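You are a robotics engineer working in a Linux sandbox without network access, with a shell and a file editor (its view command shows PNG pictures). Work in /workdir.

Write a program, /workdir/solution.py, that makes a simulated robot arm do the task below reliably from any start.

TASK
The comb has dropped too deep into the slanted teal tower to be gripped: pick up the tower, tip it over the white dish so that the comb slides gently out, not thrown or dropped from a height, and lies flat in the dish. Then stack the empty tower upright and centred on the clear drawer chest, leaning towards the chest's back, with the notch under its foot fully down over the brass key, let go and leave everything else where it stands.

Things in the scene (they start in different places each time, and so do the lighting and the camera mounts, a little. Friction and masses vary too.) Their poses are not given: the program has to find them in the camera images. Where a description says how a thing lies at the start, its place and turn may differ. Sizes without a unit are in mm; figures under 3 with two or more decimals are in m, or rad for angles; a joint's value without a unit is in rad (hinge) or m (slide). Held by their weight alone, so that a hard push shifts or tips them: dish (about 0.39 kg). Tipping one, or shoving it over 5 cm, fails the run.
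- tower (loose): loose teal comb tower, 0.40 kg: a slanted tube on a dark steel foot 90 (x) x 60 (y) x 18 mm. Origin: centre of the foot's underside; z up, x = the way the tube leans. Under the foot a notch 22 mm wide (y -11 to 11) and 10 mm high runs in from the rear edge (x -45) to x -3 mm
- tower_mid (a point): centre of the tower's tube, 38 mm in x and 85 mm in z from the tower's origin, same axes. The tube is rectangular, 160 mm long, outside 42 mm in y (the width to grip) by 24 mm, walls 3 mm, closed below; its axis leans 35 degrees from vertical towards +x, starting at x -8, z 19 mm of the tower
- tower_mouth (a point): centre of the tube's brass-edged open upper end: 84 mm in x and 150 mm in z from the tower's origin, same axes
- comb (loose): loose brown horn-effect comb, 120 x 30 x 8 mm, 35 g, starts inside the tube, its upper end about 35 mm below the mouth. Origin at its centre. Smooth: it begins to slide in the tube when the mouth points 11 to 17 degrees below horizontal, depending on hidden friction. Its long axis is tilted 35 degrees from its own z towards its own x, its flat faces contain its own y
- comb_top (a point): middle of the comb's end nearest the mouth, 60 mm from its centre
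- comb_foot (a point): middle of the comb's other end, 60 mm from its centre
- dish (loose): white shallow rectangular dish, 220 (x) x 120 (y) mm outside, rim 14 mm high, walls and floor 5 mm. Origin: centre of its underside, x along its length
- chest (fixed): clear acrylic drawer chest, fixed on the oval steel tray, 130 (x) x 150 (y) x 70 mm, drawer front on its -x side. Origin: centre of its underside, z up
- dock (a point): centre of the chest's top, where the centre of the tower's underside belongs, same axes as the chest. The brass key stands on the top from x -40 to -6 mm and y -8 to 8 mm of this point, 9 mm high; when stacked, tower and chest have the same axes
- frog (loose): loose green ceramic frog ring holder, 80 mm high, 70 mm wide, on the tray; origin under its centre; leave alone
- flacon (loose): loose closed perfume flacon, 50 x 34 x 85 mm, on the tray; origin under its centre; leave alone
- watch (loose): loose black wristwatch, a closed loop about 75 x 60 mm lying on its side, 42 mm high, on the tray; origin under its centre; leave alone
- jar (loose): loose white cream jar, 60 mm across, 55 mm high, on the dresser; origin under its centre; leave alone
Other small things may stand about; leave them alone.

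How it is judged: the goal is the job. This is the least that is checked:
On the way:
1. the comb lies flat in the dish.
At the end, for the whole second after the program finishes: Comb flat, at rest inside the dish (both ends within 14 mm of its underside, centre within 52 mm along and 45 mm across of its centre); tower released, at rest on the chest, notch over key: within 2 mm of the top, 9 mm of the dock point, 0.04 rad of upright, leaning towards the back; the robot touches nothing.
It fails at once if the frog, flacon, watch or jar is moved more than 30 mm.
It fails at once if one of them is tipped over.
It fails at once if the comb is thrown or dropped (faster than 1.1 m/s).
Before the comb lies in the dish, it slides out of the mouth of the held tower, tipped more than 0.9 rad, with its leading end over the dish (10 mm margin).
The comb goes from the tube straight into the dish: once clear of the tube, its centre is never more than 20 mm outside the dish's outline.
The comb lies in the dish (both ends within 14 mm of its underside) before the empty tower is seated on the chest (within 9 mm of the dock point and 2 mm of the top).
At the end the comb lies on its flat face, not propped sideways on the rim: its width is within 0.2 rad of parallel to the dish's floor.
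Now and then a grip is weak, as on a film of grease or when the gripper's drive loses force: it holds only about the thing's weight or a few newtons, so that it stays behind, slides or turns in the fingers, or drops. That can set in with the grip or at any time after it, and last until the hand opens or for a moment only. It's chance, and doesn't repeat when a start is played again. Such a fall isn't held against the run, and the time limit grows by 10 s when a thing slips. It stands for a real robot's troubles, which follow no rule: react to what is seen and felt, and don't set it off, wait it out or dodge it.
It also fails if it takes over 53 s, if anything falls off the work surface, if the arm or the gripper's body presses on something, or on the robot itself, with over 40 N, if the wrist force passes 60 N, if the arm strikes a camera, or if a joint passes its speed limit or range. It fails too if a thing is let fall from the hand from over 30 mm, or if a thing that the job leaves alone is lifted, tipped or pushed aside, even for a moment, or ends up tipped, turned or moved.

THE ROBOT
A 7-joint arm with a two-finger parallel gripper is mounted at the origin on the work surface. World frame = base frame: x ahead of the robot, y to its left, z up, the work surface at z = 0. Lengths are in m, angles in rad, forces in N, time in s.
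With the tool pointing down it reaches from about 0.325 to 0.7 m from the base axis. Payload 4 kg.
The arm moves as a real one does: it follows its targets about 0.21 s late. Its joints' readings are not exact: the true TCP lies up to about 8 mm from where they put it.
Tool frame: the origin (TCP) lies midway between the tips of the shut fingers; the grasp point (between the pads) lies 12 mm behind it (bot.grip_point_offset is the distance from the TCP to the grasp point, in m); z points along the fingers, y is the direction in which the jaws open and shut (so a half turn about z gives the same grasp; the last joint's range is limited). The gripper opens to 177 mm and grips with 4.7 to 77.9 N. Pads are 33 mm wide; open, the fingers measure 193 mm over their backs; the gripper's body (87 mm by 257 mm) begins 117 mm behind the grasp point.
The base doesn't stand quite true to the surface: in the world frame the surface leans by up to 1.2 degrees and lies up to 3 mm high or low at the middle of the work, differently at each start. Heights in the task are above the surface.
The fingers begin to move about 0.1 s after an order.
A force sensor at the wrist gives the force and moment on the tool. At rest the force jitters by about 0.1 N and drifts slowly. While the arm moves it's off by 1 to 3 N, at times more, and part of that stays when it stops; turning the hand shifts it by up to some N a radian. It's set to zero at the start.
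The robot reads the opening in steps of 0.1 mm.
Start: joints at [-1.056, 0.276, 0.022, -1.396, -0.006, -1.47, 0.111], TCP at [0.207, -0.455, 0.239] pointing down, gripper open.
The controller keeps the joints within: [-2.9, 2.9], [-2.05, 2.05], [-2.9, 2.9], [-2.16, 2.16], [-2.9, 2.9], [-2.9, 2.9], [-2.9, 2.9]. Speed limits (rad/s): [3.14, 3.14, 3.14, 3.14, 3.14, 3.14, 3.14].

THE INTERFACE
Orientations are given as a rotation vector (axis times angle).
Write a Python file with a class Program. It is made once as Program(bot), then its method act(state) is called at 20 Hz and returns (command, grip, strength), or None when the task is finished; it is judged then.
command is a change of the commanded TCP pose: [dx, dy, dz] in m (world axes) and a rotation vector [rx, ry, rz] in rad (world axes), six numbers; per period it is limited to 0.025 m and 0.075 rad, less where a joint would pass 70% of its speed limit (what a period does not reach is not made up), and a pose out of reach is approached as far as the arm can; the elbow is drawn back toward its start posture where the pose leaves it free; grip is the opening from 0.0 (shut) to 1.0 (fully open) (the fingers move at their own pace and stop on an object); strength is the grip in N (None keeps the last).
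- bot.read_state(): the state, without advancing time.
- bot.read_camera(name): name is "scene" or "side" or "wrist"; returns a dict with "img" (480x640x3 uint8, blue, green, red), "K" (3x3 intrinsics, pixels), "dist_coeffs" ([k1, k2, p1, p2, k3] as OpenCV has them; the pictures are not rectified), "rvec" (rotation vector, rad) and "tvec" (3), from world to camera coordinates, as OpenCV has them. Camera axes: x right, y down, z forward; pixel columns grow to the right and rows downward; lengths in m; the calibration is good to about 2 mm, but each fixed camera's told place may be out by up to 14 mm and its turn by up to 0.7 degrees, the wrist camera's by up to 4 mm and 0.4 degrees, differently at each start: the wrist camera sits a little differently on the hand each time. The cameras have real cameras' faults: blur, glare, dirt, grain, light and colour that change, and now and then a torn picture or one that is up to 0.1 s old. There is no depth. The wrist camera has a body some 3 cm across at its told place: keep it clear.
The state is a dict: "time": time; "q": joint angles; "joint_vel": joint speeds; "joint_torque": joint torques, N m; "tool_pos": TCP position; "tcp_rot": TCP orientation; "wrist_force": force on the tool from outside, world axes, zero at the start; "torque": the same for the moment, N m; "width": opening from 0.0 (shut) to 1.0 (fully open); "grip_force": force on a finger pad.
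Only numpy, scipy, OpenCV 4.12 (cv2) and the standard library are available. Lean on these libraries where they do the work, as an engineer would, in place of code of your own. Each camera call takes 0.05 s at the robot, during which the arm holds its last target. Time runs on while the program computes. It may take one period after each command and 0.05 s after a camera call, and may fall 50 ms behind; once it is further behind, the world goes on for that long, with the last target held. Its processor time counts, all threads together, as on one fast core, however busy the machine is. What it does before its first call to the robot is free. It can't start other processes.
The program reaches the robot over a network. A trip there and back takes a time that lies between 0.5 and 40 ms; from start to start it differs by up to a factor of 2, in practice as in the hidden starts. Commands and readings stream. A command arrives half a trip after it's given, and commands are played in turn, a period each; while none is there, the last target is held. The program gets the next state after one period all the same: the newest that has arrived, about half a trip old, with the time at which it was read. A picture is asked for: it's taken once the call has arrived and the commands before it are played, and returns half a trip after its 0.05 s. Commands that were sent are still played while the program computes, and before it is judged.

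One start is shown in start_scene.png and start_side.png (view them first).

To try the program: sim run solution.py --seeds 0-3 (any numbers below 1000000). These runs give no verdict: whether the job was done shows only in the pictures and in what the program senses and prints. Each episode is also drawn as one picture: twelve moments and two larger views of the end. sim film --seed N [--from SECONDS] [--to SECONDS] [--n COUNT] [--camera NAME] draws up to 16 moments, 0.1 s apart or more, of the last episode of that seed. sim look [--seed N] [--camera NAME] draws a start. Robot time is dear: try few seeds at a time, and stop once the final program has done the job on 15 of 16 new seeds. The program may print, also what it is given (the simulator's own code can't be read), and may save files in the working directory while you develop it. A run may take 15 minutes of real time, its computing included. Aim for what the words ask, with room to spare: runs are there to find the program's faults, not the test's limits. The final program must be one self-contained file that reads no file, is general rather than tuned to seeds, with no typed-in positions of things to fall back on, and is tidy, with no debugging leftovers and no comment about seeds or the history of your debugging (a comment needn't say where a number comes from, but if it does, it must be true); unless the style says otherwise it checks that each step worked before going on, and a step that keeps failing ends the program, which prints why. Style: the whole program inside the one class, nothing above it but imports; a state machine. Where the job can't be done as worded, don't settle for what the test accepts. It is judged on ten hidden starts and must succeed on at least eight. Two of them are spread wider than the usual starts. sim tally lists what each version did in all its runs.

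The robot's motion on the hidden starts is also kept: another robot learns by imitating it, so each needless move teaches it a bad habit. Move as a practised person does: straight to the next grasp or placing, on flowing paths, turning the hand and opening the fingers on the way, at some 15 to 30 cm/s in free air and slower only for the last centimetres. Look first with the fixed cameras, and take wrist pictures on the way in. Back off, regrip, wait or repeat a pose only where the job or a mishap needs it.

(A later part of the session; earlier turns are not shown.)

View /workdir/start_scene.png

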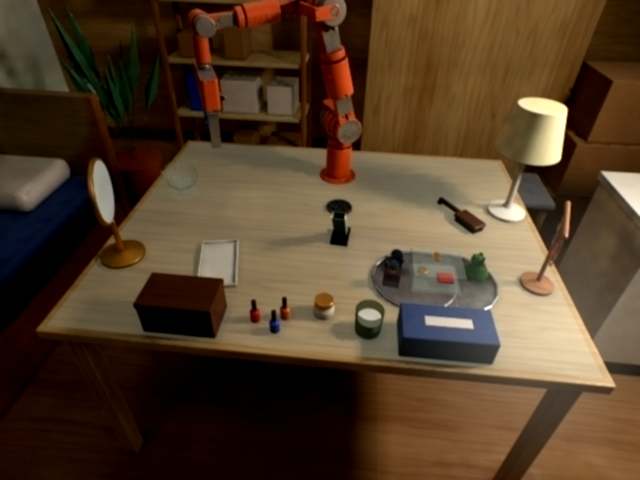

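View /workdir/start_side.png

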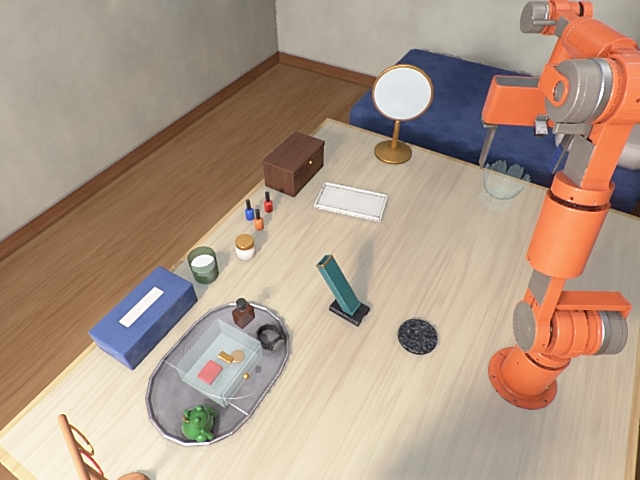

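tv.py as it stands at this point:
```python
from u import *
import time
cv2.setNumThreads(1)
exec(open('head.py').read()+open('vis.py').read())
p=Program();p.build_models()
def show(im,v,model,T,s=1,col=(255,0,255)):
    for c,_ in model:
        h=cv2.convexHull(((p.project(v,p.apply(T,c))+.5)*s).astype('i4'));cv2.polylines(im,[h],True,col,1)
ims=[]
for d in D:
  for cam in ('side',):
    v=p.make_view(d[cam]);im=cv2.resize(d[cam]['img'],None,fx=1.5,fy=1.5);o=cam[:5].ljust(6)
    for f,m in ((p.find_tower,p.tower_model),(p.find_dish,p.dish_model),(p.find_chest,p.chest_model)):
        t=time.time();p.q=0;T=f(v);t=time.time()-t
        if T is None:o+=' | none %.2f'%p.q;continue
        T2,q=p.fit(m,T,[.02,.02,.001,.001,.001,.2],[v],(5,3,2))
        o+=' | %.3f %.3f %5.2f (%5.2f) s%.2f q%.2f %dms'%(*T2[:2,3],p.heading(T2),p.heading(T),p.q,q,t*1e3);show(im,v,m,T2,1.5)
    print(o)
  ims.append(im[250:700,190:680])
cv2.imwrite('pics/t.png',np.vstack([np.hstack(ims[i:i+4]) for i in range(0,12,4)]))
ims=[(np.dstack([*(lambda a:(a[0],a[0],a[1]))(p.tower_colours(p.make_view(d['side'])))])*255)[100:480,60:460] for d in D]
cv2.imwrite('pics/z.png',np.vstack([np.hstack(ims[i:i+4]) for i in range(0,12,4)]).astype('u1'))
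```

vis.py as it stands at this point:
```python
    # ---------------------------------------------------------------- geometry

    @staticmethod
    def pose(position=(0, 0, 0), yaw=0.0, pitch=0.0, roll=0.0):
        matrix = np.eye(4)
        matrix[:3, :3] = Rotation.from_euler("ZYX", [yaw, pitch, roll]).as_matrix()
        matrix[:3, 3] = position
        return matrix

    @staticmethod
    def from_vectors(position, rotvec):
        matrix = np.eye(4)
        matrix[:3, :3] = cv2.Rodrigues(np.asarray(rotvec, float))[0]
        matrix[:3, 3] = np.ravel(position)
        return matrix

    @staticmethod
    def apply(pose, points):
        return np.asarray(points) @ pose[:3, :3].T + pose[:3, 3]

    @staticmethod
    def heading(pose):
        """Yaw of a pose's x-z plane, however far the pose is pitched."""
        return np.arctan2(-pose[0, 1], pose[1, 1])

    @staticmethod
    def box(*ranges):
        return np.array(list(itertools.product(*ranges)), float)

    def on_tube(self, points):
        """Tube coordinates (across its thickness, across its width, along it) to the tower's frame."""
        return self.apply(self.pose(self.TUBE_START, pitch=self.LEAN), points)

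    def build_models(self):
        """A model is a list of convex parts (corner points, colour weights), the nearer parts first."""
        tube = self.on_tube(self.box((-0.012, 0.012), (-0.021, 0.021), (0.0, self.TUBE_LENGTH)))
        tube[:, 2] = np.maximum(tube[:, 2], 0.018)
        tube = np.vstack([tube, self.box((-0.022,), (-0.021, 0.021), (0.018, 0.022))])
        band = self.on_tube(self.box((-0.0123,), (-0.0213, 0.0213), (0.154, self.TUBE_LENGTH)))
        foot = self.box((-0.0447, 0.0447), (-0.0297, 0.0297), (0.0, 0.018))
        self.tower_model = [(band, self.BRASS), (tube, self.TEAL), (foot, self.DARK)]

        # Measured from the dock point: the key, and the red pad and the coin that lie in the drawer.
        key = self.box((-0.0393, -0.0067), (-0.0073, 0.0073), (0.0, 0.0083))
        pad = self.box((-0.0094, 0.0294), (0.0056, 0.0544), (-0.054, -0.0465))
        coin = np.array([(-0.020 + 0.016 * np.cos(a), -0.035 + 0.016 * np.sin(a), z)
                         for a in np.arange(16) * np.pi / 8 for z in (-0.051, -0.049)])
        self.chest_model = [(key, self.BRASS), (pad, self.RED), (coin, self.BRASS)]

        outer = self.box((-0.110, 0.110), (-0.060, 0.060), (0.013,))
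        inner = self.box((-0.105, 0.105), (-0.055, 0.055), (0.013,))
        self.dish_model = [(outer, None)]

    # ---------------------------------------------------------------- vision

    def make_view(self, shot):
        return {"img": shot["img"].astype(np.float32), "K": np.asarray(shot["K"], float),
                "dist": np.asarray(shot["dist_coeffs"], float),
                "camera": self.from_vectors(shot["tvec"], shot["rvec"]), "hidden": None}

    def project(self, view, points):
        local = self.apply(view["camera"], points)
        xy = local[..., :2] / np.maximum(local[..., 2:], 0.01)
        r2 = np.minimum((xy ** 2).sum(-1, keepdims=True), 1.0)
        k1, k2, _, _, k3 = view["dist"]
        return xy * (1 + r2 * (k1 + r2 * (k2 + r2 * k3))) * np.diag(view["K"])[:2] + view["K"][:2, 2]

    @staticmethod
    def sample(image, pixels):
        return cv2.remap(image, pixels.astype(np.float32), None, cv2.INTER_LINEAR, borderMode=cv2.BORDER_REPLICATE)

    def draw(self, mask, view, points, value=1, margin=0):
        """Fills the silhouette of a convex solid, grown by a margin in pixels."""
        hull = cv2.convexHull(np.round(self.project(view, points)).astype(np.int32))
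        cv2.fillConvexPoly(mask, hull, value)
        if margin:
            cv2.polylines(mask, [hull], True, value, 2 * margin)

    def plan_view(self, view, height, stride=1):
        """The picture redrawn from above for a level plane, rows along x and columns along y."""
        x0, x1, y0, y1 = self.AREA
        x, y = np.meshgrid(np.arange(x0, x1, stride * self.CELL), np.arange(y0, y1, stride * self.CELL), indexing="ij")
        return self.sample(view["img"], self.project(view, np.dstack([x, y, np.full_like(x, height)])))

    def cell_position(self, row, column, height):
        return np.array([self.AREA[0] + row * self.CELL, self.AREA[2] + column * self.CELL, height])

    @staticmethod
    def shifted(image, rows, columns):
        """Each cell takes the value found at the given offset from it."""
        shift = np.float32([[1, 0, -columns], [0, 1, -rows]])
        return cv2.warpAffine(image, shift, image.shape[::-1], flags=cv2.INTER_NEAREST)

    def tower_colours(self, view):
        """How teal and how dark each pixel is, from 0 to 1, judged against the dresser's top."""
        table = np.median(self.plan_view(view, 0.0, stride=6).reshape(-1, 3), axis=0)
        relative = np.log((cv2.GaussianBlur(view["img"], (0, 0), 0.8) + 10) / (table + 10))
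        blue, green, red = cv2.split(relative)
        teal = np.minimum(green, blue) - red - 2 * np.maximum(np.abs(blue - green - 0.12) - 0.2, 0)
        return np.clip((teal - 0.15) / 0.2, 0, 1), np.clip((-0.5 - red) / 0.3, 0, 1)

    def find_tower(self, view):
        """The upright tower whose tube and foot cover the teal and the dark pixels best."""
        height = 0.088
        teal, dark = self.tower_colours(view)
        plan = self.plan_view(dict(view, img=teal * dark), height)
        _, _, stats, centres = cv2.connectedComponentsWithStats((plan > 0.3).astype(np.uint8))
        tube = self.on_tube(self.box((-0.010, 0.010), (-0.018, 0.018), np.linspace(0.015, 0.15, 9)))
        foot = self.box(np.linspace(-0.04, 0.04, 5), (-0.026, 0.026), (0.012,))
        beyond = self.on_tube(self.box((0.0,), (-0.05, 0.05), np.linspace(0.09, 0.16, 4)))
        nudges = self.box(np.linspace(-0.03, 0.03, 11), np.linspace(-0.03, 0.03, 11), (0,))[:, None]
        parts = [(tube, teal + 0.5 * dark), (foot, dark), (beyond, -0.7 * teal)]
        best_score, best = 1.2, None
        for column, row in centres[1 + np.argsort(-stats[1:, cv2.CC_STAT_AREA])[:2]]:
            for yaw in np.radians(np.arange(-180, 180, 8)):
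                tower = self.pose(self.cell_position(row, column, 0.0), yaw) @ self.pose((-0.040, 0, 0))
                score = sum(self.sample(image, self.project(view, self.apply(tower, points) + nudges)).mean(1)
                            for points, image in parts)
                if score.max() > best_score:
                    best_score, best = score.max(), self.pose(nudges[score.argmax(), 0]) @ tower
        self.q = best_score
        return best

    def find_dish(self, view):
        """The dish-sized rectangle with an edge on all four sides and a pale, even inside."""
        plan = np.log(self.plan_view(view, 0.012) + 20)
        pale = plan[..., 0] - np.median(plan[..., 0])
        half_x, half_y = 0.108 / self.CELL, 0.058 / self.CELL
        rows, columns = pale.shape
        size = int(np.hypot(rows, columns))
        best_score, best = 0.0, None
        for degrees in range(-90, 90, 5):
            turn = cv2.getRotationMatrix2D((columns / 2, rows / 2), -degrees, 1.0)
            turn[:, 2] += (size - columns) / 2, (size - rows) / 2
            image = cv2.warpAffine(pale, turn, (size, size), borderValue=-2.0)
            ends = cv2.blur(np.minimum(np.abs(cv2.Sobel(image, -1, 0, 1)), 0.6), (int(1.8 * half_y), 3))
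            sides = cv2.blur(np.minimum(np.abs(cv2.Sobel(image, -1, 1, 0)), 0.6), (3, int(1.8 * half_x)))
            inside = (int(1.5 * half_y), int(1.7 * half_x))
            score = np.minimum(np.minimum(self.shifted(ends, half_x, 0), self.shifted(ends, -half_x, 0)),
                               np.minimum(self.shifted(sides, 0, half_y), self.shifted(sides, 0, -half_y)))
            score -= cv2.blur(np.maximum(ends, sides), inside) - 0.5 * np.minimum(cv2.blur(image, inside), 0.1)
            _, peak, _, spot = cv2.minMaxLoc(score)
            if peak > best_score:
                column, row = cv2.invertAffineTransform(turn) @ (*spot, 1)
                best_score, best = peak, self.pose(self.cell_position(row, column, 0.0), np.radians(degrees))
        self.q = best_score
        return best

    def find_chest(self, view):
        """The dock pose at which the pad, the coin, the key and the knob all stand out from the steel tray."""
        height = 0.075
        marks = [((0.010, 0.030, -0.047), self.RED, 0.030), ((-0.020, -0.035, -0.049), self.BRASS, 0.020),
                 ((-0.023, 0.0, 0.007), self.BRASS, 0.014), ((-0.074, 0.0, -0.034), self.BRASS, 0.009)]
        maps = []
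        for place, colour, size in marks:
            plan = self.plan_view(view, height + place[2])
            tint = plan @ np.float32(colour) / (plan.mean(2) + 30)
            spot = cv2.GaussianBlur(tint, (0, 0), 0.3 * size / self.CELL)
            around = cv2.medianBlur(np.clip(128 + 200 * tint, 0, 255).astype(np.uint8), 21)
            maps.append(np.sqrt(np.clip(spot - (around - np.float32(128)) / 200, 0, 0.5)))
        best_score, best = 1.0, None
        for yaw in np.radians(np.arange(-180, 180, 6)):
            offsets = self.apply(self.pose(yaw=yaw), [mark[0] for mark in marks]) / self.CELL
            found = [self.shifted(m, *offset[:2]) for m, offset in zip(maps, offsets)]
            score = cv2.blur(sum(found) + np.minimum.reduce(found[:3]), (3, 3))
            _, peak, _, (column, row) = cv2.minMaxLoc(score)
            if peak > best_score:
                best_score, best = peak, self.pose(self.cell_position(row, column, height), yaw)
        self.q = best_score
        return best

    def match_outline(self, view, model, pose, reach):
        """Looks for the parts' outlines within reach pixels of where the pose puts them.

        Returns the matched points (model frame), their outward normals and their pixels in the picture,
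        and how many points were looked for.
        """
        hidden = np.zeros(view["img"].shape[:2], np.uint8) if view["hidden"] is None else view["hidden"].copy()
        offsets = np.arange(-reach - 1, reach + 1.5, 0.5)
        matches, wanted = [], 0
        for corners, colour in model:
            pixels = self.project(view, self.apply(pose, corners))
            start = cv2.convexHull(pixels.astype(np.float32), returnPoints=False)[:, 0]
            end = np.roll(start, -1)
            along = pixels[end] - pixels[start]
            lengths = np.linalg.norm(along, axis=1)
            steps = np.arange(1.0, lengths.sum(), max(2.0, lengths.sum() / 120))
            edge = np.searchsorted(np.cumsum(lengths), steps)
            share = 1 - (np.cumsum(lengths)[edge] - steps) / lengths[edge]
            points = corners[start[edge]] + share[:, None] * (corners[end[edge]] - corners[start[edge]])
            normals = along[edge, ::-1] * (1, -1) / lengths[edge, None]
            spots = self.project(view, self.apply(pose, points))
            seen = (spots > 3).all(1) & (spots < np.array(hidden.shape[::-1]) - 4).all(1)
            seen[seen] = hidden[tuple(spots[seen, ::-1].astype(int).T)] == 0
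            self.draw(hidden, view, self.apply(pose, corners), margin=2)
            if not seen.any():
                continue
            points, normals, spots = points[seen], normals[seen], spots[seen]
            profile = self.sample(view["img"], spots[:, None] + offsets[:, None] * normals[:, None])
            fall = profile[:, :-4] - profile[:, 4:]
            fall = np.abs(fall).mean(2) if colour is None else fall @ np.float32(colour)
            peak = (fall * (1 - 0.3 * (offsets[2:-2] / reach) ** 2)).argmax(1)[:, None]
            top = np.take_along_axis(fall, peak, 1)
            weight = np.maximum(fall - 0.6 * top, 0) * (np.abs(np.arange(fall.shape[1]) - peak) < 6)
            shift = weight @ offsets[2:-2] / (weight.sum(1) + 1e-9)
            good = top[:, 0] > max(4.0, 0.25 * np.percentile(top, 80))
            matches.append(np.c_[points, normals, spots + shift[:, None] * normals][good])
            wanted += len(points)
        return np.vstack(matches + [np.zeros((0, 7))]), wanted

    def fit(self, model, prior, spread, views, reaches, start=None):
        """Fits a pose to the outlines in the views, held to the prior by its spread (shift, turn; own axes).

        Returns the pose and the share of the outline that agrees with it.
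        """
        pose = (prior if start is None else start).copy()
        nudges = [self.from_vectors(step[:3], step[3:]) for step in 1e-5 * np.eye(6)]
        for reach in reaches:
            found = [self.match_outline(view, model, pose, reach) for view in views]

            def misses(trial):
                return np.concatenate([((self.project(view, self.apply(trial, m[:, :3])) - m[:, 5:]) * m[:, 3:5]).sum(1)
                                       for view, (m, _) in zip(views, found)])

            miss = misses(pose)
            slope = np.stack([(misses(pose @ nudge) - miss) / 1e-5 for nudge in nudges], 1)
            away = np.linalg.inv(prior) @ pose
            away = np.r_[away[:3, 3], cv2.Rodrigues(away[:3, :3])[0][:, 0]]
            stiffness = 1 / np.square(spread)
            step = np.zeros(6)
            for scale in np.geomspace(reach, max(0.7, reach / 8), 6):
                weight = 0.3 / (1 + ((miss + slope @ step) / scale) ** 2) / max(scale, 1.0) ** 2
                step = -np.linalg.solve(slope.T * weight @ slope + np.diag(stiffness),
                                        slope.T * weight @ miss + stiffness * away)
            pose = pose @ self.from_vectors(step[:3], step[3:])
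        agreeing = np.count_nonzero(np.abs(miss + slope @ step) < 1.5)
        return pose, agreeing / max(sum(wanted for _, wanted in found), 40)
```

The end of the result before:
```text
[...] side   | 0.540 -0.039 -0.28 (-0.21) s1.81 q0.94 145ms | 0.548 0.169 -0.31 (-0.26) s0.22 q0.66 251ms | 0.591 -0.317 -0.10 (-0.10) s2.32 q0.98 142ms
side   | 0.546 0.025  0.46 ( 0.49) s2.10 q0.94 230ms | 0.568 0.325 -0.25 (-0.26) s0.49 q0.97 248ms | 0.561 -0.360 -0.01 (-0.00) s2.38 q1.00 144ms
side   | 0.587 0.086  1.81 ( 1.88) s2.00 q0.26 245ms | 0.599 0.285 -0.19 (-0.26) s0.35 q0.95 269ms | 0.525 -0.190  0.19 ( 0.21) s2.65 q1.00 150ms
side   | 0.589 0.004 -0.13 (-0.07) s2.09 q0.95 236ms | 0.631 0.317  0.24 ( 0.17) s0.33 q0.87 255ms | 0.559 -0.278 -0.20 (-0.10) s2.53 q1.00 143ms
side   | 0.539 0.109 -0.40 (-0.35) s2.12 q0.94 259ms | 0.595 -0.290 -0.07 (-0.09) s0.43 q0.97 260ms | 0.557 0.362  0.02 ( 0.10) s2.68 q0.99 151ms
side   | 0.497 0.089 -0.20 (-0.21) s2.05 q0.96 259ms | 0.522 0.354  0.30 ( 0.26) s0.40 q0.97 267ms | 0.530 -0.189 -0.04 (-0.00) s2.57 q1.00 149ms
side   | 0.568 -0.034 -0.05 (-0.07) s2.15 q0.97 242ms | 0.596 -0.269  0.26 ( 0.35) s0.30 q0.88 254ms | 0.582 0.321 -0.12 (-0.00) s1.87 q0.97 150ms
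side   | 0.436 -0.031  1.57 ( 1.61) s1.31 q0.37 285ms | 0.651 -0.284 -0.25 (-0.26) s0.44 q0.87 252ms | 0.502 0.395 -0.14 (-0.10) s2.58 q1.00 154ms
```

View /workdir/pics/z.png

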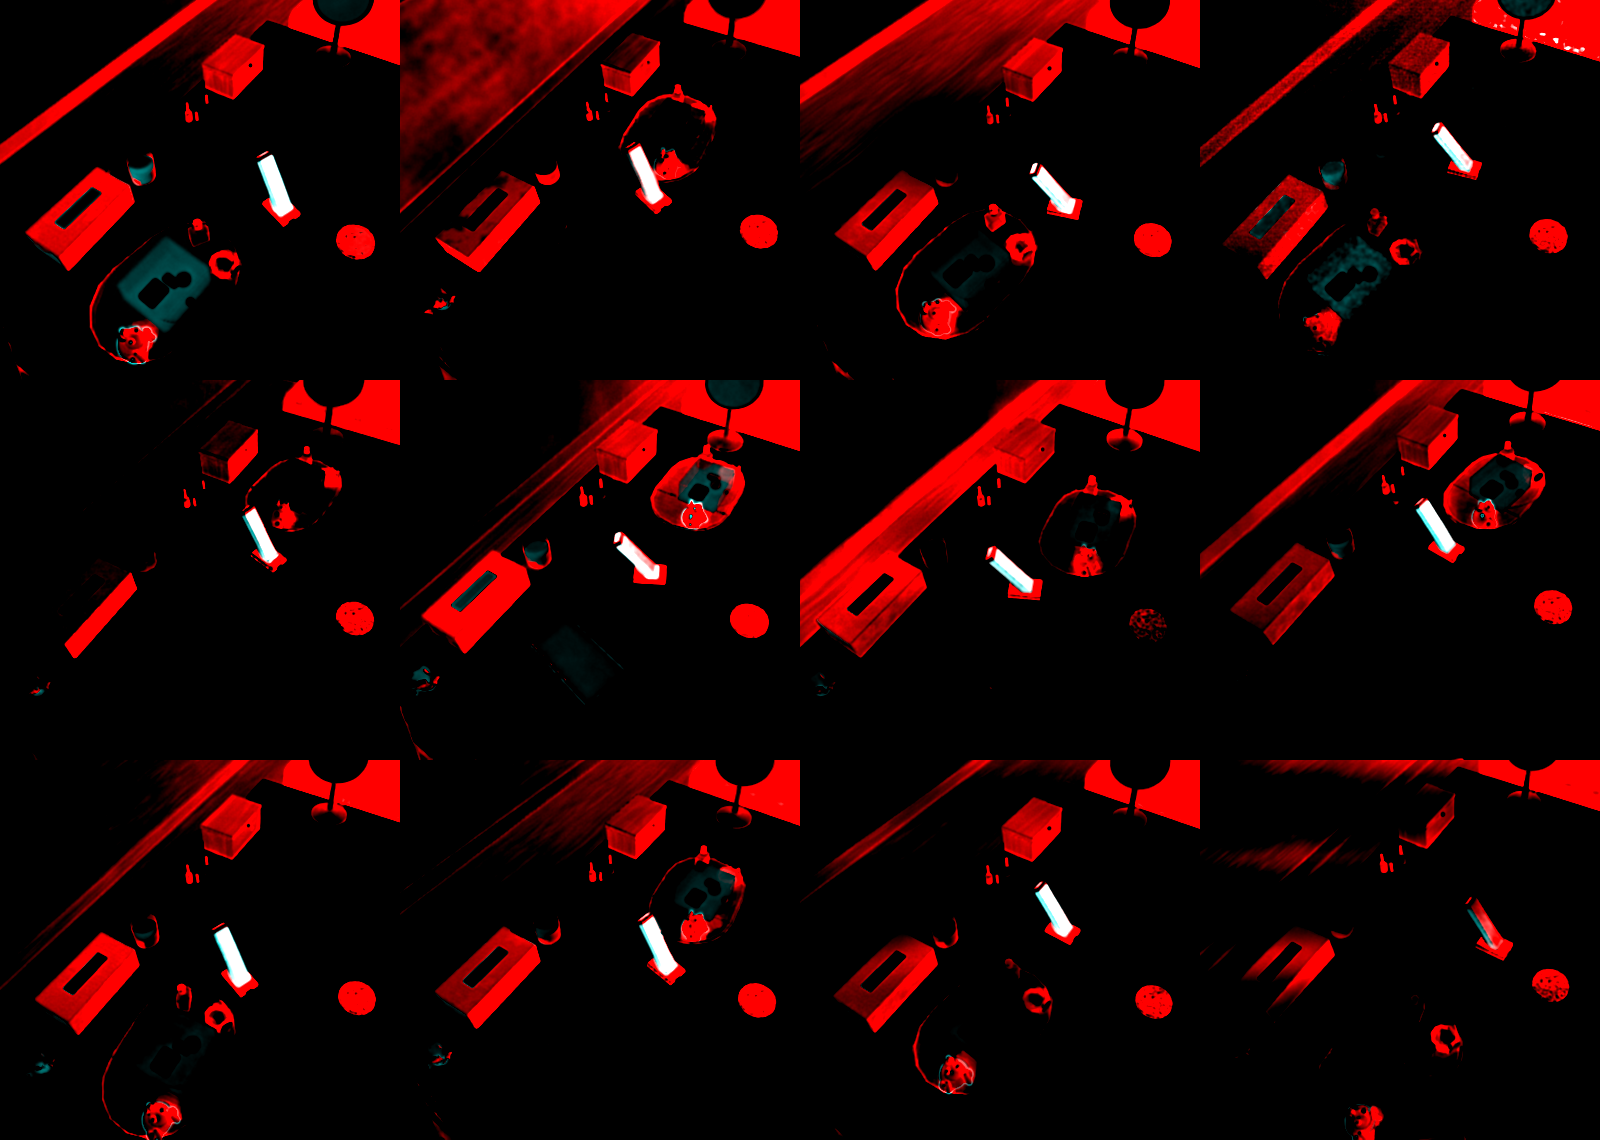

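```bash
cd /workdir; python3 - <<'E'
s=open('vis.py').read()
a=s.index("        beyond = self.on_tube");b=s.index("    def find_dish")
s=s[:a]+'''        nudges = self.box(np.linspace(-0.024, 0.024, 9), np.linspace(-0.024, 0.024, 9), (0,))[:, None]
        parts = [(tube, teal + 0.5 * dark - 0.6), (foot, dark - 0.5)]
        best_score, best = 0.0, None
        for column, row in centres[1 + np.argsort(-stats[1:, cv2.CC_STAT_AREA])[:2]]:
            for yaw in np.radians(np.arange(-180, 180, 8)):
                tower = self.pose(self.cell_position(row, column, 0.0), yaw) @ self.pose((-0.040, 0, 0))
                score = 0
                for points, evidence in parts:
                    pixels = self.project(view, self.apply(tower, points) + nudges).astype(np.float32)
                    score += self.sample(evidence, pixels).mean(1) * cv2.contourArea(cv2.convexHull(pixels[0]))
                if score.max() > best_score:
                    best_score, best = score.max(), self.pose(nudges[score.argmax(), 0]) @ tower
        self.q = best_score
        return best

'''+s[b:]
s=s.replace("(teal - 0.15) / 0.2","(teal - 0.12) / 0.15")
open('vis.py','w').write(s)
E
python3 tv.py | cut -c1-60
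cat > par.py <<'E'
    # The hand's frame has its origin at the grasp point, x towards the wrist camera and z up the fingers.
    PERIOD = 0.05
    LAG = 0.26
    SHOULDER = np.array([0.0, 0.0, 0.234])
    WRIST = 0.377                   # from the grasp point to the wrist joint
    REACH = (0.408, 0.808)          # usable distance of the wrist joint from the shoulder
    FULL_OPENING = 0.177
    OPENING = 0.085
    STRENGTH = 65.0
    GRASP_ALONG = 0.045             # low on the tube, close to the centre of mass

    FAST, TURN = 0.26, 0.9          # m/s and rad/s in free air
    POUR_PITCH = np.radians(76)
    POUR_MOUTH = (-0.040, 0.034)    # the mouth while pouring: ahead of the dish's centre, and height

E
cat > mot.py <<'E'
    # ---------------------------------------------------------------- interface

    def __init__(self, bot):
        cv2.setNumThreads(1)
        self.bot = bot
        self.build_models()
        self.tool_to_hand = self.pose((0, 0, -bot.grip_point_offset), roll=np.pi)
        self.opening = self.FULL_OPENING
        self.tower = self.dish = self.dock = None
        self.hold = None            # the tower in the hand's frame, while it is held
        self.poured = False
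        self.last_look = -np.inf
        self.machine = self.run()

    def act(self, state):
        self.state = state
        self.hand = self.from_vectors(state["tool_pos"], state["tcp_rot"]) @ self.tool_to_hand
        command = next(self.machine, None)
        if command is None:
            return None
        return command, self.opening / self.FULL_OPENING, self.STRENGTH

    def look(self, name):
        """A picture; the wrist camera's also carries the hand's pose and a mask of what the hand hides."""
        view = self.make_view(self.bot.read_camera(name))
        self.last_look = self.state["time"]
        if name == "wrist":
            view["hand"] = np.linalg.inv(view["camera"]) @ self.mount
            view["hidden"] = np.zeros(view["img"].shape[:2], np.uint8)
            view["hidden"][448:] = 1
            gap = self.state["width"] * self.FULL_OPENING / 2
            for side in (-1, 1):
                finger = np.vstack([self.box((-0.018, 0.018), (gap - 0.001, gap + 0.009), (-0.014,)),
                                    self.box((-0.018, 0.022), (gap - 0.001, gap + 0.022), (0.115,))])
                self.draw(view["hidden"], view, self.apply(view["hand"], finger * (1, side, 1)), margin=10)
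        return view

    def past_tower(self, view):
        """The same view with the held tower masked out as well."""
        hidden = view["hidden"].copy()
        for corners, _ in self.tower_model:
            self.draw(hidden, view, self.apply(view["hand"] @ self.hold, corners), margin=6)
        return dict(view, hidden=hidden)

    def in_sight(self, point, border):
        """Whether the wrist camera now has a point that many pixels inside its picture."""
        u, v = self.project(dict(self.lens, camera=self.mount @ np.linalg.inv(self.hand)), point)
        return border < u < 640 - border and border < v < 450 - border

    # ---------------------------------------------------------------- motion

    @staticmethod
    def coordinates(pose):
        return np.r_[pose[:3, 3], Rotation.from_matrix(pose[:3, :3]).as_euler("ZYX")]

    def wrist_offset(self, hand):
        return hand[:3, 3] + self.WRIST * hand[:3, 2] - self.SHOULDER

    def within_reach(self, hand):
        """The pose, shifted level towards or away from the base if the arm could not take it."""
        offset = self.wrist_offset(hand)
        distance = np.clip(np.linalg.norm(offset), self.REACH[0] - 0.006, self.REACH[1] + 0.004)
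        scale = np.sqrt(max(distance ** 2 - offset[2] ** 2, 0.01)) / np.linalg.norm(offset[:2])
        return self.pose(np.r_[offset[:2] * (scale - 1), 0]) @ hand

    def halt(self):
        """Makes the place where the hand is now its target."""
        self.lead = self.coordinates(self.hand)
        self.trail = deque([self.lead] * 9, maxlen=9)

    def step(self):
        """One period's command: follows the lead point, smoothed, and takes up the arm's lasting error."""
        now = self.state["time"]
        times, sent = (np.array(column) for column in zip(*self.history))
        due = np.array([np.interp(now - self.LAG, times, column) for column in sent.T])
        error = self.coordinates(self.hand) - due - self.error
        slack = 0.1 * np.ptp(sent, axis=0)
        self.error += 0.1 * (error - np.clip(error, -slack, slack))

        self.trail.append(self.lead)
        aim = np.average(self.trail, axis=0, weights=(1, 2, 3, 4, 4, 4, 3, 2, 1))
        aim = self.coordinates(self.within_reach(self.pose(aim[:3], *aim[3:]))) - self.error
        change = aim - sent[-1]
        change /= max(1.0, np.linalg.norm(change[:3]) / 0.018, np.abs(change[3:]).sum() / 0.074)
        self.history.append((now, sent[-1] + change))
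        old, new = (self.pose(c[:3], *c[3:]) @ np.linalg.inv(self.tool_to_hand) for c in (sent[-1], sent[-1] + change))
        return np.r_[new[:3, 3] - old[:3, 3], cv2.Rodrigues(new[:3, :3] @ old[:3, :3].T)[0][:, 0]]

    def move(self, target, speed=FAST, turn=TURN, watch=None):
        """Leads the hand towards target(), asked anew each period, and returns without waiting for the arm.

        Moves that follow each other therefore blend. Returns True if watch() cut the move short.
        """
        while True:
            way = self.coordinates(target()) - self.lead
            periods = max(np.linalg.norm(way[:3]) / speed, np.linalg.norm(way[3:]) / turn) / self.PERIOD
            self.lead = self.lead + way / max(np.ceil(periods), 1)
            yield self.step()
            if watch and watch():
                return True
            if periods <= 1:
                return False

    def arrive(self, target, tolerance, watch=None):
        """Holds the target until the hand is there. Returns True if watch() cut the wait short."""
        for _ in range(30):
            if np.linalg.norm(self.hand[:3, 3] - target()[:3, 3]) < tolerance:
                break
            if (yield from self.move(target, watch=watch)):
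                return True
        return False

    def pause(self, seconds):
        for _ in range(round(seconds / self.PERIOD)):
            yield self.step()

    # ---------------------------------------------------------------- planning

    def grasp_for(self, tilt):
        """The hand in the tower's frame, its fingers tilted towards the mouth."""
        return self.pose(self.on_tube((0, 0, self.GRASP_ALONG)), pitch=-tilt)

    def holding(self, tower):
        """The hand's pose that puts the held tower at the given one."""
        return tower @ np.linalg.inv(self.hold)

    def tipped(self, skew, pitch, back=0.0, lift=0.0):
        """The tower over the dish: turned by skew from its length, tipped by pitch, as low as its foot allows."""
        mouth = self.on_tube((0, 0, self.TUBE_LENGTH))
        tower = self.pose(pitch=pitch) @ self.pose(-mouth)
        height = max(self.POUR_MOUTH[1], 0.012 - self.apply(tower, self.tower_model[2][0])[:, 2].min())
        ahead = self.POUR_MOUTH[0] - back
        return self.dish @ self.pose((-0.015, 0, 0), skew) @ self.pose((ahead + 0.015, 0, height + lift)) @ tower

    def beside_dock(self, side):
        """The tower where the wrist camera sees the key past it, clear of the things on the tray."""
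        return self.dock @ self.pose((-0.030, 0.105 * side, 0.050))

    def reach_margin(self, hands):
        distances = [np.linalg.norm(self.wrist_offset(hand)) for hand in hands]
        return min(min(distances) - self.REACH[0], self.REACH[1] - max(distances))

    def plan(self):
        """Chooses the grasp's tilt and the direction of pouring that keep the whole job within reach."""
        side = np.sign((self.dish[:3, 3] - self.dock[:3, 3]) @ self.dock[:3, 1])
        best = None
        for skew in np.linspace(-0.48, 0.48, 13):
            towers = [self.tower, self.tipped(skew, self.POUR_PITCH), self.beside_dock(side), self.dock]
            for tilt in np.radians(np.arange(6, 36, 2)):
                margin = self.reach_margin([tower @ self.grasp_for(tilt) for tower in towers])
                merit = min(margin, 0.035) - 0.06 * skew ** 2 - 0.01 * (tilt - 0.4) ** 2
                if best is None or merit > best[0]:
                    best = merit, tilt, skew, margin
        _, self.tilt, self.skew, margin = best
        return margin

    # ---------------------------------------------------------------- states

    def run(self):
        self.halt()
        self.history = deque([(self.state["time"], self.lead)], maxlen=12)
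        self.error = np.zeros(6)
        state = self.survey
        while state:
            print(f"{self.state['time']:5.1f} s  {state.__name__}")
            state = yield from state()

    def give_up(self, reason):
        print("Giving up:", reason)

    def survey(self):
        self.lens = self.make_view(self.bot.read_camera("wrist"))
        self.mount = self.lens["camera"] @ self.hand
        things = {"tower": (self.find_tower, self.tower_model), "dish": (self.find_dish, self.dish_model),
                  "dock": (self.find_chest, self.chest_model)}
        for camera in ("side", "side", "scene", "side"):
            view = self.look(camera)
            for name, (find, model) in list(things.items()):
                guess = find(view)
                if guess is not None:
                    pose, agreement = self.fit(model, guess, (0.02, 0.02, 1e-3, 1e-3, 1e-3, 0.2), [view], (5, 3, 2))
                    if agreement > 0.55:
                        setattr(self, name, pose)
                        del things[name]
            yield self.step()
            if not things:
                print("plan", self.plan(), np.degrees(self.tilt), self.skew)
                return self.approach
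        return self.give_up("could not find the " + ", ".join(things))

    def approach(self):
        rough, views = self.tower, []

        def watch():
            if self.state["time"] - self.last_look > 0.35 and len(views) < 5 and self.in_sight(self.apply(self.tower, (0.02, 0, 0.05)), 20) and np.linalg.norm(self.hand[:2, 3] - self.tower[:2, 3]) < 0.12:
                views.append(self.look("wrist"))
                pose, agreement = self.fit(self.tower_model, rough, (0.02, 0.02, 0.01, 0.015, 0.015, 0.1), views[-1:],
                                           (45, 20, 8, 4, 3), start=self.tower)
                print(self.state["time"], "tower", self.coordinates(pose).round(4), agreement)
                if agreement > 0.6:
                    self.tower = pose

        def above(height):
            return lambda: self.pose((0, 0, height)) @ self.tower @ self.grasp_for(self.tilt)

        self.opening = self.OPENING
        yield from self.move(above(0.15), watch=watch)
        yield from self.move(above(0.03), 0.14, watch=watch)
        yield from self.move(above(0.0), 0.08, watch=watch)
        yield from self.arrive(above(0.0), 0.004)
        shift = self.pose((self.tower - rough)[:3, 3])
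        self.dish, self.dock = shift @ self.dish, shift @ self.dock
        return self.grip

    def measure_hold(self, view):
        tower, agreement = self.fit(self.tower_model, view["hand"] @ self.hold, (0.004, 0.004, 0.004, 0.02, 0.02, 0.02), [view], (20, 8, 3))
        hold = np.linalg.inv(view["hand"]) @ tower
        print(self.state["time"], "hold", self.coordinates(np.linalg.inv(hold)).round(4), round(agreement, 2), self.state["grip_force"], self.state["width"] * .177)
        return hold

    def grip(self):
        self.opening = 0.0
        for _ in range(30):
            yield self.step()
            if self.state["grip_force"] > 0.6 * self.STRENGTH:
                break
        self.hold = np.linalg.inv(self.hand) @ self.tower
        self.hold = self.measure_hold(self.look("wrist"))
        return self.carry

    def carry(self):
        rough, views = self.dish, []

        def watch():
            if self.state["time"] - self.last_look > 0.35:
                view = self.look("wrist")
                self.measure_hold(view)
                if self.in_sight(self.dish[:3, 3], 0):
                    pose, agreement = self.fit(self.dish_model, rough, (0.008, 0.008, 0.004, 0.01, 0.01, 0.03), [self.past_tower(view)], (20, 8, 4))
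                    print(self.state["time"], "dish", self.coordinates(pose).round(4), agreement)

        yield from self.move(lambda: self.holding(self.pose((0, 0, 0.04)) @ self.tower), 0.12, watch=watch)
        yield from self.move(lambda: self.holding(self.tipped(self.skew, 0.5, lift=0.035)), watch=watch)
        yield from self.move(lambda: self.holding(self.tipped(self.skew, 0.85, lift=0.015)), turn=0.7, watch=watch)
        yield from self.move(lambda: self.holding(self.tipped(self.skew, 1.08, lift=0.006)), turn=0.5, watch=watch)
        return self.pour

    def pour(self):
        def watch():
            if self.state["time"] - self.last_look > 0.35:
                self.measure_hold(self.look("wrist"))

        for pitch in (1.2, self.POUR_PITCH):
            yield from self.move(lambda: self.holding(self.tipped(self.skew, pitch, lift=0.006)), turn=0.2, watch=watch)
        yield from self.pause(0.6)
        yield from self.move(lambda: self.holding(self.tipped(self.skew, self.POUR_PITCH, 0.085, 0.008)), 0.09, watch=watch)
        yield from self.move(lambda: self.holding(self.tipped(self.skew, 0.8, 0.06, 0.07)), watch=watch)
        return self.bring

    def bring(self):
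        rough, views = self.dock, []
        side = np.sign((self.hand[:3, 3] - self.dock[:3, 3]) @ self.dock[:3, 1])

        def watch():
            if self.state["time"] - self.last_look > 0.25:
                view = self.look("wrist")
                self.measure_hold(view)
                if self.in_sight(self.apply(self.dock, (-0.023, 0, 0)), 20):
                    pose, agreement = self.fit(self.chest_model, rough, (0.01, 0.01, 0.006, 0.012, 0.012, 0.05), [self.past_tower(view)], (24, 10, 4, 3), start=self.dock)
                    print(self.state["time"], "dock", self.coordinates(pose).round(4), agreement)
                    if agreement > 0.8 and abs(self.apply(np.linalg.inv(self.dock), self.hand[:3, 3])[1]) > 0.09:
                        self.dock = pose

        yield from self.move(lambda: self.holding(self.beside_dock(side) @ self.pose((0, 0.08 * side, 0))), watch=watch)
        yield from self.move(lambda: self.holding(self.beside_dock(side)), 0.14, watch=watch)
        yield from self.move(lambda: self.holding(self.dock @ self.pose((0.0015, 0, 0.04))), 0.14, watch=watch)
        return self.seat

    def seat(self):
        def at(height):
            return lambda: self.holding(self.dock @ self.pose((0.0015, 0, height)))

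        yield from self.move(at(0.016), 0.07)
        yield from self.arrive(at(0.016), 0.002)
        rest = self.state["wrist_force"][2]
        yield from self.move(at(-0.012), 0.016, watch=lambda: self.state["wrist_force"][2] - rest > 5)
        self.halt()
        print("contact", self.coordinates(np.linalg.inv(self.dock) @ self.hand @ self.hold).round(4))
        yield from self.pause(0.15)
        return self.release

    def release(self):
        self.opening = self.OPENING
        yield from self.pause(0.4)
        clear = self.pose((0, 0, 0.11)) @ self.hand
        tower = self.hand @ self.hold
        yield from self.move(lambda: clear, 0.2)
        yield from self.arrive(lambda: clear, 0.005)
        view = self.look("wrist")
        pose, agreement = self.fit(self.tower_model, tower, (0.01, 0.01, 0.01, 0.03, 0.03, 0.1), [view], (20, 8, 3))
        print("final", self.coordinates(np.linalg.inv(self.dock) @ pose).round(4), agreement)
E
cat > dev_tail.py <<'E'


import pickle, os, time as _t
np.set_printoptions(suppress=True,linewidth=150)
_P=Program
class _Bot:
    def __init__(s,b,o): s.b=b;s.o=o;s.grip_point_offset=b.grip_point_offset
    def read_state(s): return s.b.read_state()
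    def read_camera(s,n):
        r=s.b.read_camera(n);o=s.o
        o.shots.append(dict(name=n,shot=r,state=o.state,**{k:getattr(o,k,None) for k in('hold','tower','dish','dock','mount')}));return r
class Program(_P):
    def __init__(s,bot):
        s.shots=[];s.log=[];_P.__init__(s,_Bot(bot,s))
    def dump(s):
        n='data/r%d_%d.pkl'%(_t.time(),os.getpid());pickle.dump((s.log,s.shots),open(n,'wb'));print('saved',n)
    def act(s,st):
        try: r=_P.act(s,st)
        except Exception:
            s.dump();raise
        s.log.append((st,r,s.lead.copy(),s.error.copy()))
        if r is None or (st['time']>50 and not hasattr(s,'dd')): s.dd=1;s.dump()
        return r
E
cat > mk.sh <<'E'
cat head.py par.py vis.py mot.py > solution.py; cat solution.py dev_tail.py > dev.py
E
sh mk.sh; sim run dev.py --seeds 0-1
```

```text
side   | 0.451 0.046 -0.38 (-0.35) s854.26 q0.95 202ms | 0.5
side   | 0.538 0.062 -0.33 (-0.35) s656.27 q0.95 134ms | 0.5
side   | 0.515 0.069  0.29 ( 0.35) s609.94 q0.93 158ms | 0.5
side   | 0.539 -0.063  0.22 ( 0.21) s534.91 q0.95 156ms | 0.
side   | 0.540 -0.039 -0.28 (-0.21) s454.78 q0.94 112ms | 0.
side   | 0.546 0.025  0.46 ( 0.49) s606.35 q0.94 146ms | 0.5
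side   | 0.582 0.096  0.44 ( 0.49) s607.60 q0.95 182ms | 0.5
side   | 0.589 0.004 -0.13 (-0.07) s618.66 q0.95 138ms | 0.6
side   | 0.539 0.109 -0.40 (-0.35) s709.79 q0.94 167ms | 0.5
side   | 0.497 0.089 -0.20 (-0.21) s724.73 q0.96 151ms | 0.5
side   | 0.568 -0.034 -0.05 (-0.07) s613.90 q0.97 155ms | 0.
side   | 0.450 -0.017 -0.02 (-0.07) s154.45 q0.78 99ms | 0.6
seed 0: ran (22.47 s, 0.12 s of it while the program computed)
  peaks (forces smoothed over 0.04 s; joint_speed as a share of its limit): {'wrist_N': 6.29, 'joint_speed': 0.37}
  printed:
      0.0 s  survey
    plan 0.03575434700171193 12.000000000000002 0.0
      0.3 s  approach
    2.4333 tower [ 0.4551  0.0436 -0.0025 -0.3641  0.013  -0.001 ] 0.79
    2.7917 tower [ 0.4531  0.0437 -0.0001 -0.3603  0.0214  0.0099] 0.9728682170542635
    3.1583 tower [ 0.4538  0.0438  0.0018 -0.3689  0.0149  0.0153] 0.9525316455696202
    3.5167 tower [ 0.4539  0.0434  0.0016 -0.3683  0.0149  0.0154] 0.9122257053291536
    3.8833 tower [ 0.454   0.0431  0.0014 -0.3687  0.0151  0.0161] 0.890282131661442
      4.5 s  grip
    4.8917 hold [ 0.0157  0.0011  0.0545  0.0036 -0.2048 -0.0024] 0.87 64.86956250853837 0.04162992108229989
      4.9 s  carry
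    5.25 hold [ 0.0168  0.0012  0.0564 -0.0021 -0.2069 -0.0027] 0.88 64.99248314648867 0.04162992108229989
    5.6167 hold [ 0.0168  0.0012  0.0564 -0.0022 -0.2068 -0.0036] 0.88 64.99278198927641 0.04162992108229989
    5.975 hold [ 0.0168  0.0012  0.0565 -0.0022 -0.2073 -0.0041] 0.88 64.99234177172184 0.04162992108229989
    6.3333 hold [ 0.0167  0.0012  0.0566 -0.0019 -0.2075 -0.0039] 0.89 64.99252986162901 0.04162992108229989
    6.7 hold [ 0.0168  0.0012  0.0567 -0.0012 -0.2081 -0.0035] 0.88 64.99231327325106 0.04162992108229989
    6.7 dish [ 0.5216 -0.2708  0.0014  0.1744  0.      0.0002] 0.275
    7.0583 hold [ 0.0168  0.0012  0.057   0.0011 -0.2096 -0.002 ] 0.88 64.99242313206196 0.04162992108229989
    7.4167 hold [ 0.0168  0.0012  0.057  -0.     -0.2091 -0.0022] 0.87 64.99270588159561 0.04162992108229989
    7.7833 hold [ 0.0167  0.0013  0.0571  0.0013 -0.2095 -0.0002] 0.81 64.99252762645483 0.04162992108229989
    8.1417 hold [ 0.0167  0.0013  0.057   0.0015 -0.209  -0.0003] 0.69 64.99290123581886 0.04162992108229989
      8.3 s  pour
    8.5083 hold [ 0.0166  0.0012  0.057   0.0013 -0.2086 -0.001 ] 0.67 64.99287474900484 0.04162992108229989
    8.8667 hold [ 0.0166  0.0012  0.0568  0.0018 -0.2071 -0.0016] 0.66 64.99318141490221 0.04162992108229989
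    9.225 hold [ 0.0165  0.0012  0.0569  0.0013 -0.2063 -0.0018] 0.67 64.99267783015966 0.04162992108229989
    9.5917 hold [ 0.0179  0.0011  0.0557  0.0042 -0.2217  0.0002] 0.76 64.99276891350746 0.04162992108229989
    10.45 hold [ 0.0165  0.0013  0.0571 -0.0003 -0.2041 -0.0023] 0.65 64.99461829662323 0.04162992108229989
    10.8083 hold [ 0.0165  0.0013  0.057   0.0002 -0.204  -0.002 ] 0.65 64.99485567212105 0.04162992108229989
    11.175 hold [ 0.0165  0.0013  0.057   0.0002 -0.2041 -0.0018] 0.66 64.99460712075233 0.04162992108229989
    11.5333 hold [ 0.0165  0.0013  0.057   0.001  -0.2041 -0.0007] 0.66 64.99496474862099 0.04162992108229989
    11.8917 hold [ 0.0166  0.0014  0.057   0.0027 -0.2055  0.0009] 0.64 64.99482035636902 0.04162992108229989
    12.2583 hold [ 0.0179  0.0011  0.0557  0.0049 -0.219  -0.    ] 0.76 64.99454565346241 0.04162992108229989
     12.3 s  bring
    12.5167 hold [ 0.0179  0.001   0.0557  0.0025 -0.2186 -0.0011] 0.88 64.99508041888475 0.04162992108229989
    12.7833 hold [ 0.0172  0.0013  0.0567  0.0001 -0.2112 -0.0007] 0.87 64.99509952962399 0.04162992108229989
    13.0417 hold [ 0.0169  0.0014  0.0568 -0.0009 -0.209   0.0008] 0.91 64.9954180419445 0.04162992108229989
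    13.3 hold [ 0.0169  0.0015  0.057  -0.001  -0.2083  0.0011] 0.89 64.9948025867343 0.04162992108229989
    13.5667 hold [ 0.0168  0.0015  0.0569 -0.0012 -0.2075  0.0004] 0.92 64.9946891516447 0.04162992108229989
    13.825 hold [ 0.0168  0.0015  0.0573 -0.0017 -0.2074  0.0005] 0.9 64.99472346156836 0.04162992108229989
    14.0833 hold [ 0.0171  0.0016  0.0565 -0.0004 -0.2094  0.0039] 0.88 64.99498229473829 0.04162992108229989
    14.35 hold [ 0.0171  0.0016  0.0563  0.0004 -0.2093  0.0055] 0.86 64.99446764588356 0.04162992108229989
    14.6083 hold [ 0.018   0.0013  0.0551  0.0007 -0.2157  0.0019] 0.86 64.99450374394655 0.04162992108229989
    14.8667 hold [ 0.017   0.0015  0.0559  0.0001 -0.2071  0.005 ] 0.88 64.99494887888432 0.04162992108229989
    15.1333 hold [ 0.017   0.0015  0.0558 -0.0002 -0.2065  0.0037] 0.84 64.99502889811993 0.04162992108229989
    15.3917 hold [ 0.0169  0.0011  0.0556 -0.0002 -0.2046  0.0014] 0.93 64.9945791810751 0.04162992108229989
    15.6583 hold [ 0.0168  0.0012  0.0558 -0.0005 -0.2041  0.0022] 0.91 64.99505963176489 0.04162992108229989
    15.6583 dock [ 0.5679  0.3709  0.0849 -0.0734  0.0103  0.0054] 0.927461139896373
    15.9167 hold [ 0.0168  0.0012  0.0559 -0.0004 -0.2035  0.0021] 0.92 64.9951358512044 0.04162992108229989
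    15.9167 dock [ 0.5676  0.3719  0.0822 -0.0772  0.0084  0.0061] 0.8450704225352113
    16.175 hold [ 0.0168  0.0011  0.0559 -0.0006 -0.2035 -0.0005] 0.91 64.99495055526495 0.04162992108229989
    16.175 dock [ 0.5674  0.372   0.0812 -0.0804  0.0065  0.0131] 0.8120567375886525
    16.4417 hold [ 0.018   0.001   0.0545 -0.0002 -0.2138 -0.0012] 0.9 64.99497715383768 0.04162992108229989
    16.4417 dock [ 0.5673  0.3718  0.082  -0.0784  0.0073  0.0115] 0.8290598290598291
    16.7 hold [ 0.0169  0.0011  0.0557  0.0002 -0.2047  0.0006] 0.9 64.99485041946173 0.04162992108229989
    16.7 dock [ 0.5667  0.3713  0.0789 -0.068  -0.0071  0.0286] 0.8726114649681529
     16.9 s  seat
    contact [ 0.002   0.0002 -0.0014  0.0017 -0.0012  0.0005]
     19.6 s  release
    final [ 0.0006  0.001  -0.0033  0.0087  0.0028  0.0045] 0.85
    saved data/r1799217708_7613.pkl
seed 1: ran (20.94 s, 0.12 s of it while the program computed)
  peaks (forces smoothed over 0.04 s; joint_speed as a share of its limit): {'wrist_N': 5.73, 'joint_speed': 0.21}
  printed:
      0.0 s  survey
    plan 0.03511364138441686 26.0 -0.24
      0.3 s  approach
    2.625 tower [ 0.5384  0.0732  0.0004 -0.3391  0.024  -0.005 ] 0.8105263157894737
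    2.975 tower [ 0.5372  0.0722  0.0016 -0.3362  0.0214 -0.0081] 0.7883817427385892
    3.3333 tower [ 0.5371  0.0726 -0.0008 -0.336   0.0262 -0.0073] 0.861198738170347
    3.6833 tower [ 0.5376  0.0726 -0.0018 -0.3382  0.0254 -0.0046] 0.8633333333333333
    4.0833 tower [ 0.5377  0.0723 -0.0018 -0.3385  0.0254 -0.0049] 0.9010238907849829
      4.8 s  grip
    5.1917 hold [ 0.0165 -0.0026  0.055  -0.0027 -0.4532 -0.0013] 0.93 64.97950555756688 0.04162992108229989
      5.2 s  carry
    5.5917 hold [ 0.0165 -0.0026  0.0548 -0.0036 -0.4516 -0.0022] 0.93 64.97931377962232 0.04162992108229989
    5.95 hold [ 0.0165 -0.0026  0.0546 -0.0032 -0.4497  0.0002] 0.93 64.97844200581312 0.04162992108229989
    6.35 hold [ 0.0166 -0.0024  0.054  -0.0017 -0.445   0.0082] 0.9 64.9780397862196 0.04162992108229989
    6.35 dish [ 0.5764  0.2755 -0.0025  0.241   0.      0.0003] 0.825
    6.7 hold [ 0.0165 -0.0023  0.0542 -0.0042 -0.4474  0.0113] 0.88 64.97831342741847 0.04162992108229989
    6.7 dish [ 0.5803  0.2738 -0.0067  0.2399 -0.0009 -0.002 ] 0.7358490566037735
    7.0583 hold [ 0.0166 -0.0027  0.0538 -0.0025 -0.4454  0.0088] 0.84 64.97868150472641 0.04162992108229989
    7.0583 dish [ 0.5799  0.2724 -0.0024  0.2392 -0.0001  0.    ] 0.7
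    7.4583 hold [ 0.0163 -0.0025  0.055  -0.0044 -0.4547 -0.0001] 0.96 64.97876241803169 0.04162992108229989
    7.8167 hold [ 0.0162 -0.0025  0.0549 -0.0049 -0.454  -0.0014] 0.98 64.97864143922925 0.04162992108229989
      8.0 s  pour
    8.1667 hold [ 0.0162 -0.0025  0.0548 -0.0059 -0.453  -0.0019] 0.99 64.97856119647622 0.04162992108229989
    8.5667 hold [ 0.0162 -0.0025  0.0548 -0.0057 -0.454  -0.0022] 0.99 64.97884014621377 0.04162992108229989
    8.925 hold [ 0.0162 -0.0025  0.0548 -0.0047 -0.4536 -0.0015] 0.99 64.97898699715734 0.04162992108229989
    9.325 hold [ 0.0162 -0.0025  0.0547 -0.0054 -0.4541 -0.0023] 0.99 64.97892642393708 0.04162992108229989
    10.125 hold [ 0.0162 -0.0026  0.0547 -0.0053 -0.4534 -0.003 ] 0.99 64.97875018045306 0.04162992108229989
    10.4833 hold [ 0.0162 -0.0026  0.0547 -0.0045 -0.4514 -0.0032] 0.98 64.98867709189653 0.04162992108229989
    10.8833 hold [ 0.0162 -0.0026  0.0546 -0.0048 -0.4511 -0.0039] 0.99 64.98826207593083 0.04162992108229989
    11.2417 hold [ 0.0162 -0.0026  0.0546 -0.004  -0.4504 -0.0026] 0.98 64.98849123716354 0.04162992108229989
    11.6417 hold [ 0.0163 -0.0026  0.0545 -0.0038 -0.4509 -0.0027] 0.96 64.98825995251536 0.04162992108229989
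     11.9 s  bring
    11.9417 hold [ 0.0163 -0.0026  0.0544 -0.0044 -0.4491 -0.0033] 0.95 64.98858265578747 0.04162992108229989
    12.2 hold [ 0.0162 -0.0026  0.0545 -0.0044 -0.4483 -0.0015] 0.96 64.9883227609098 0.04162992108229989
    12.5 hold [ 0.0164 -0.0026  0.054  -0.004  -0.4457 -0.0038] 0.97 64.98836886137724 0.04162992108229989
    12.7583 hold [ 0.0165 -0.0026  0.054  -0.0022 -0.4457 -0.0018] 0.93 64.98837992548943 0.04162992108229989
    13.0583 hold [ 0.0165 -0.0026  0.054  -0.0015 -0.4451 -0.0001] 0.9 64.9879115447402 0.04162992108229989
    13.3583 hold [ 0.0164 -0.0026  0.0544 -0.0015 -0.4471 -0.0011] 0.95 64.9884819611907 0.04162992108229989
    13.6167 hold [ 0.0165 -0.0026  0.0542 -0.0016 -0.446  -0.0041] 0.91 64.98858790844679 0.04162992108229989
    13.9167 hold [ 0.0164 -0.0025  0.055   0.0004 -0.4515  0.0005] 0.89 64.98837847262621 0.04162992108229989
    14.175 hold [ 0.0164 -0.0027  0.0547 -0.0018 -0.449  -0.0039] 0.9 64.98830683529377 0.04162992108229989
    14.475 hold [ 0.0167 -0.0028  0.0536 -0.0008 -0.4418  0.0033] 0.88 64.98847587034106 0.04162992108229989
    14.475 dock [ 0.5959 -0.1634  0.0681  0.0134  0.0147  0.0012] 0.9935897435897436
    14.775 hold [ 0.0167 -0.0028  0.0536 -0.0009 -0.4411  0.0022] 0.86 64.98816713690758 0.04162992108229989
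    14.775 dock [ 0.5953 -0.1617  0.0715  0.0158  0.0079 -0.    ] 0.9148936170212766
    15.0333 hold [ 0.0166 -0.0026  0.0547 -0.0019 -0.4498  0.0014] 0.85 64.98840289190412 0.04162992108229989
    15.0333 dock [ 0.5909 -0.1601  0.0732  0.0039  0.      0.    ] 0.0
     15.3 s  seat
    contact [ 0.0024 -0.0003  0.0011 -0.0072 -0.0021  0.0024]
     18.1 s  release
    final [ 0.0028  0.0002 -0.0001 -0.0037  0.019   0.0059] 0.822742474916388
    saved data/r1799217685_7612.pkl
seed 0 drawn, picture: /workdir/pics/film_16_0.png
seed 1 drawn, picture: /workdir/pics/film_16_1.png
2 run
```

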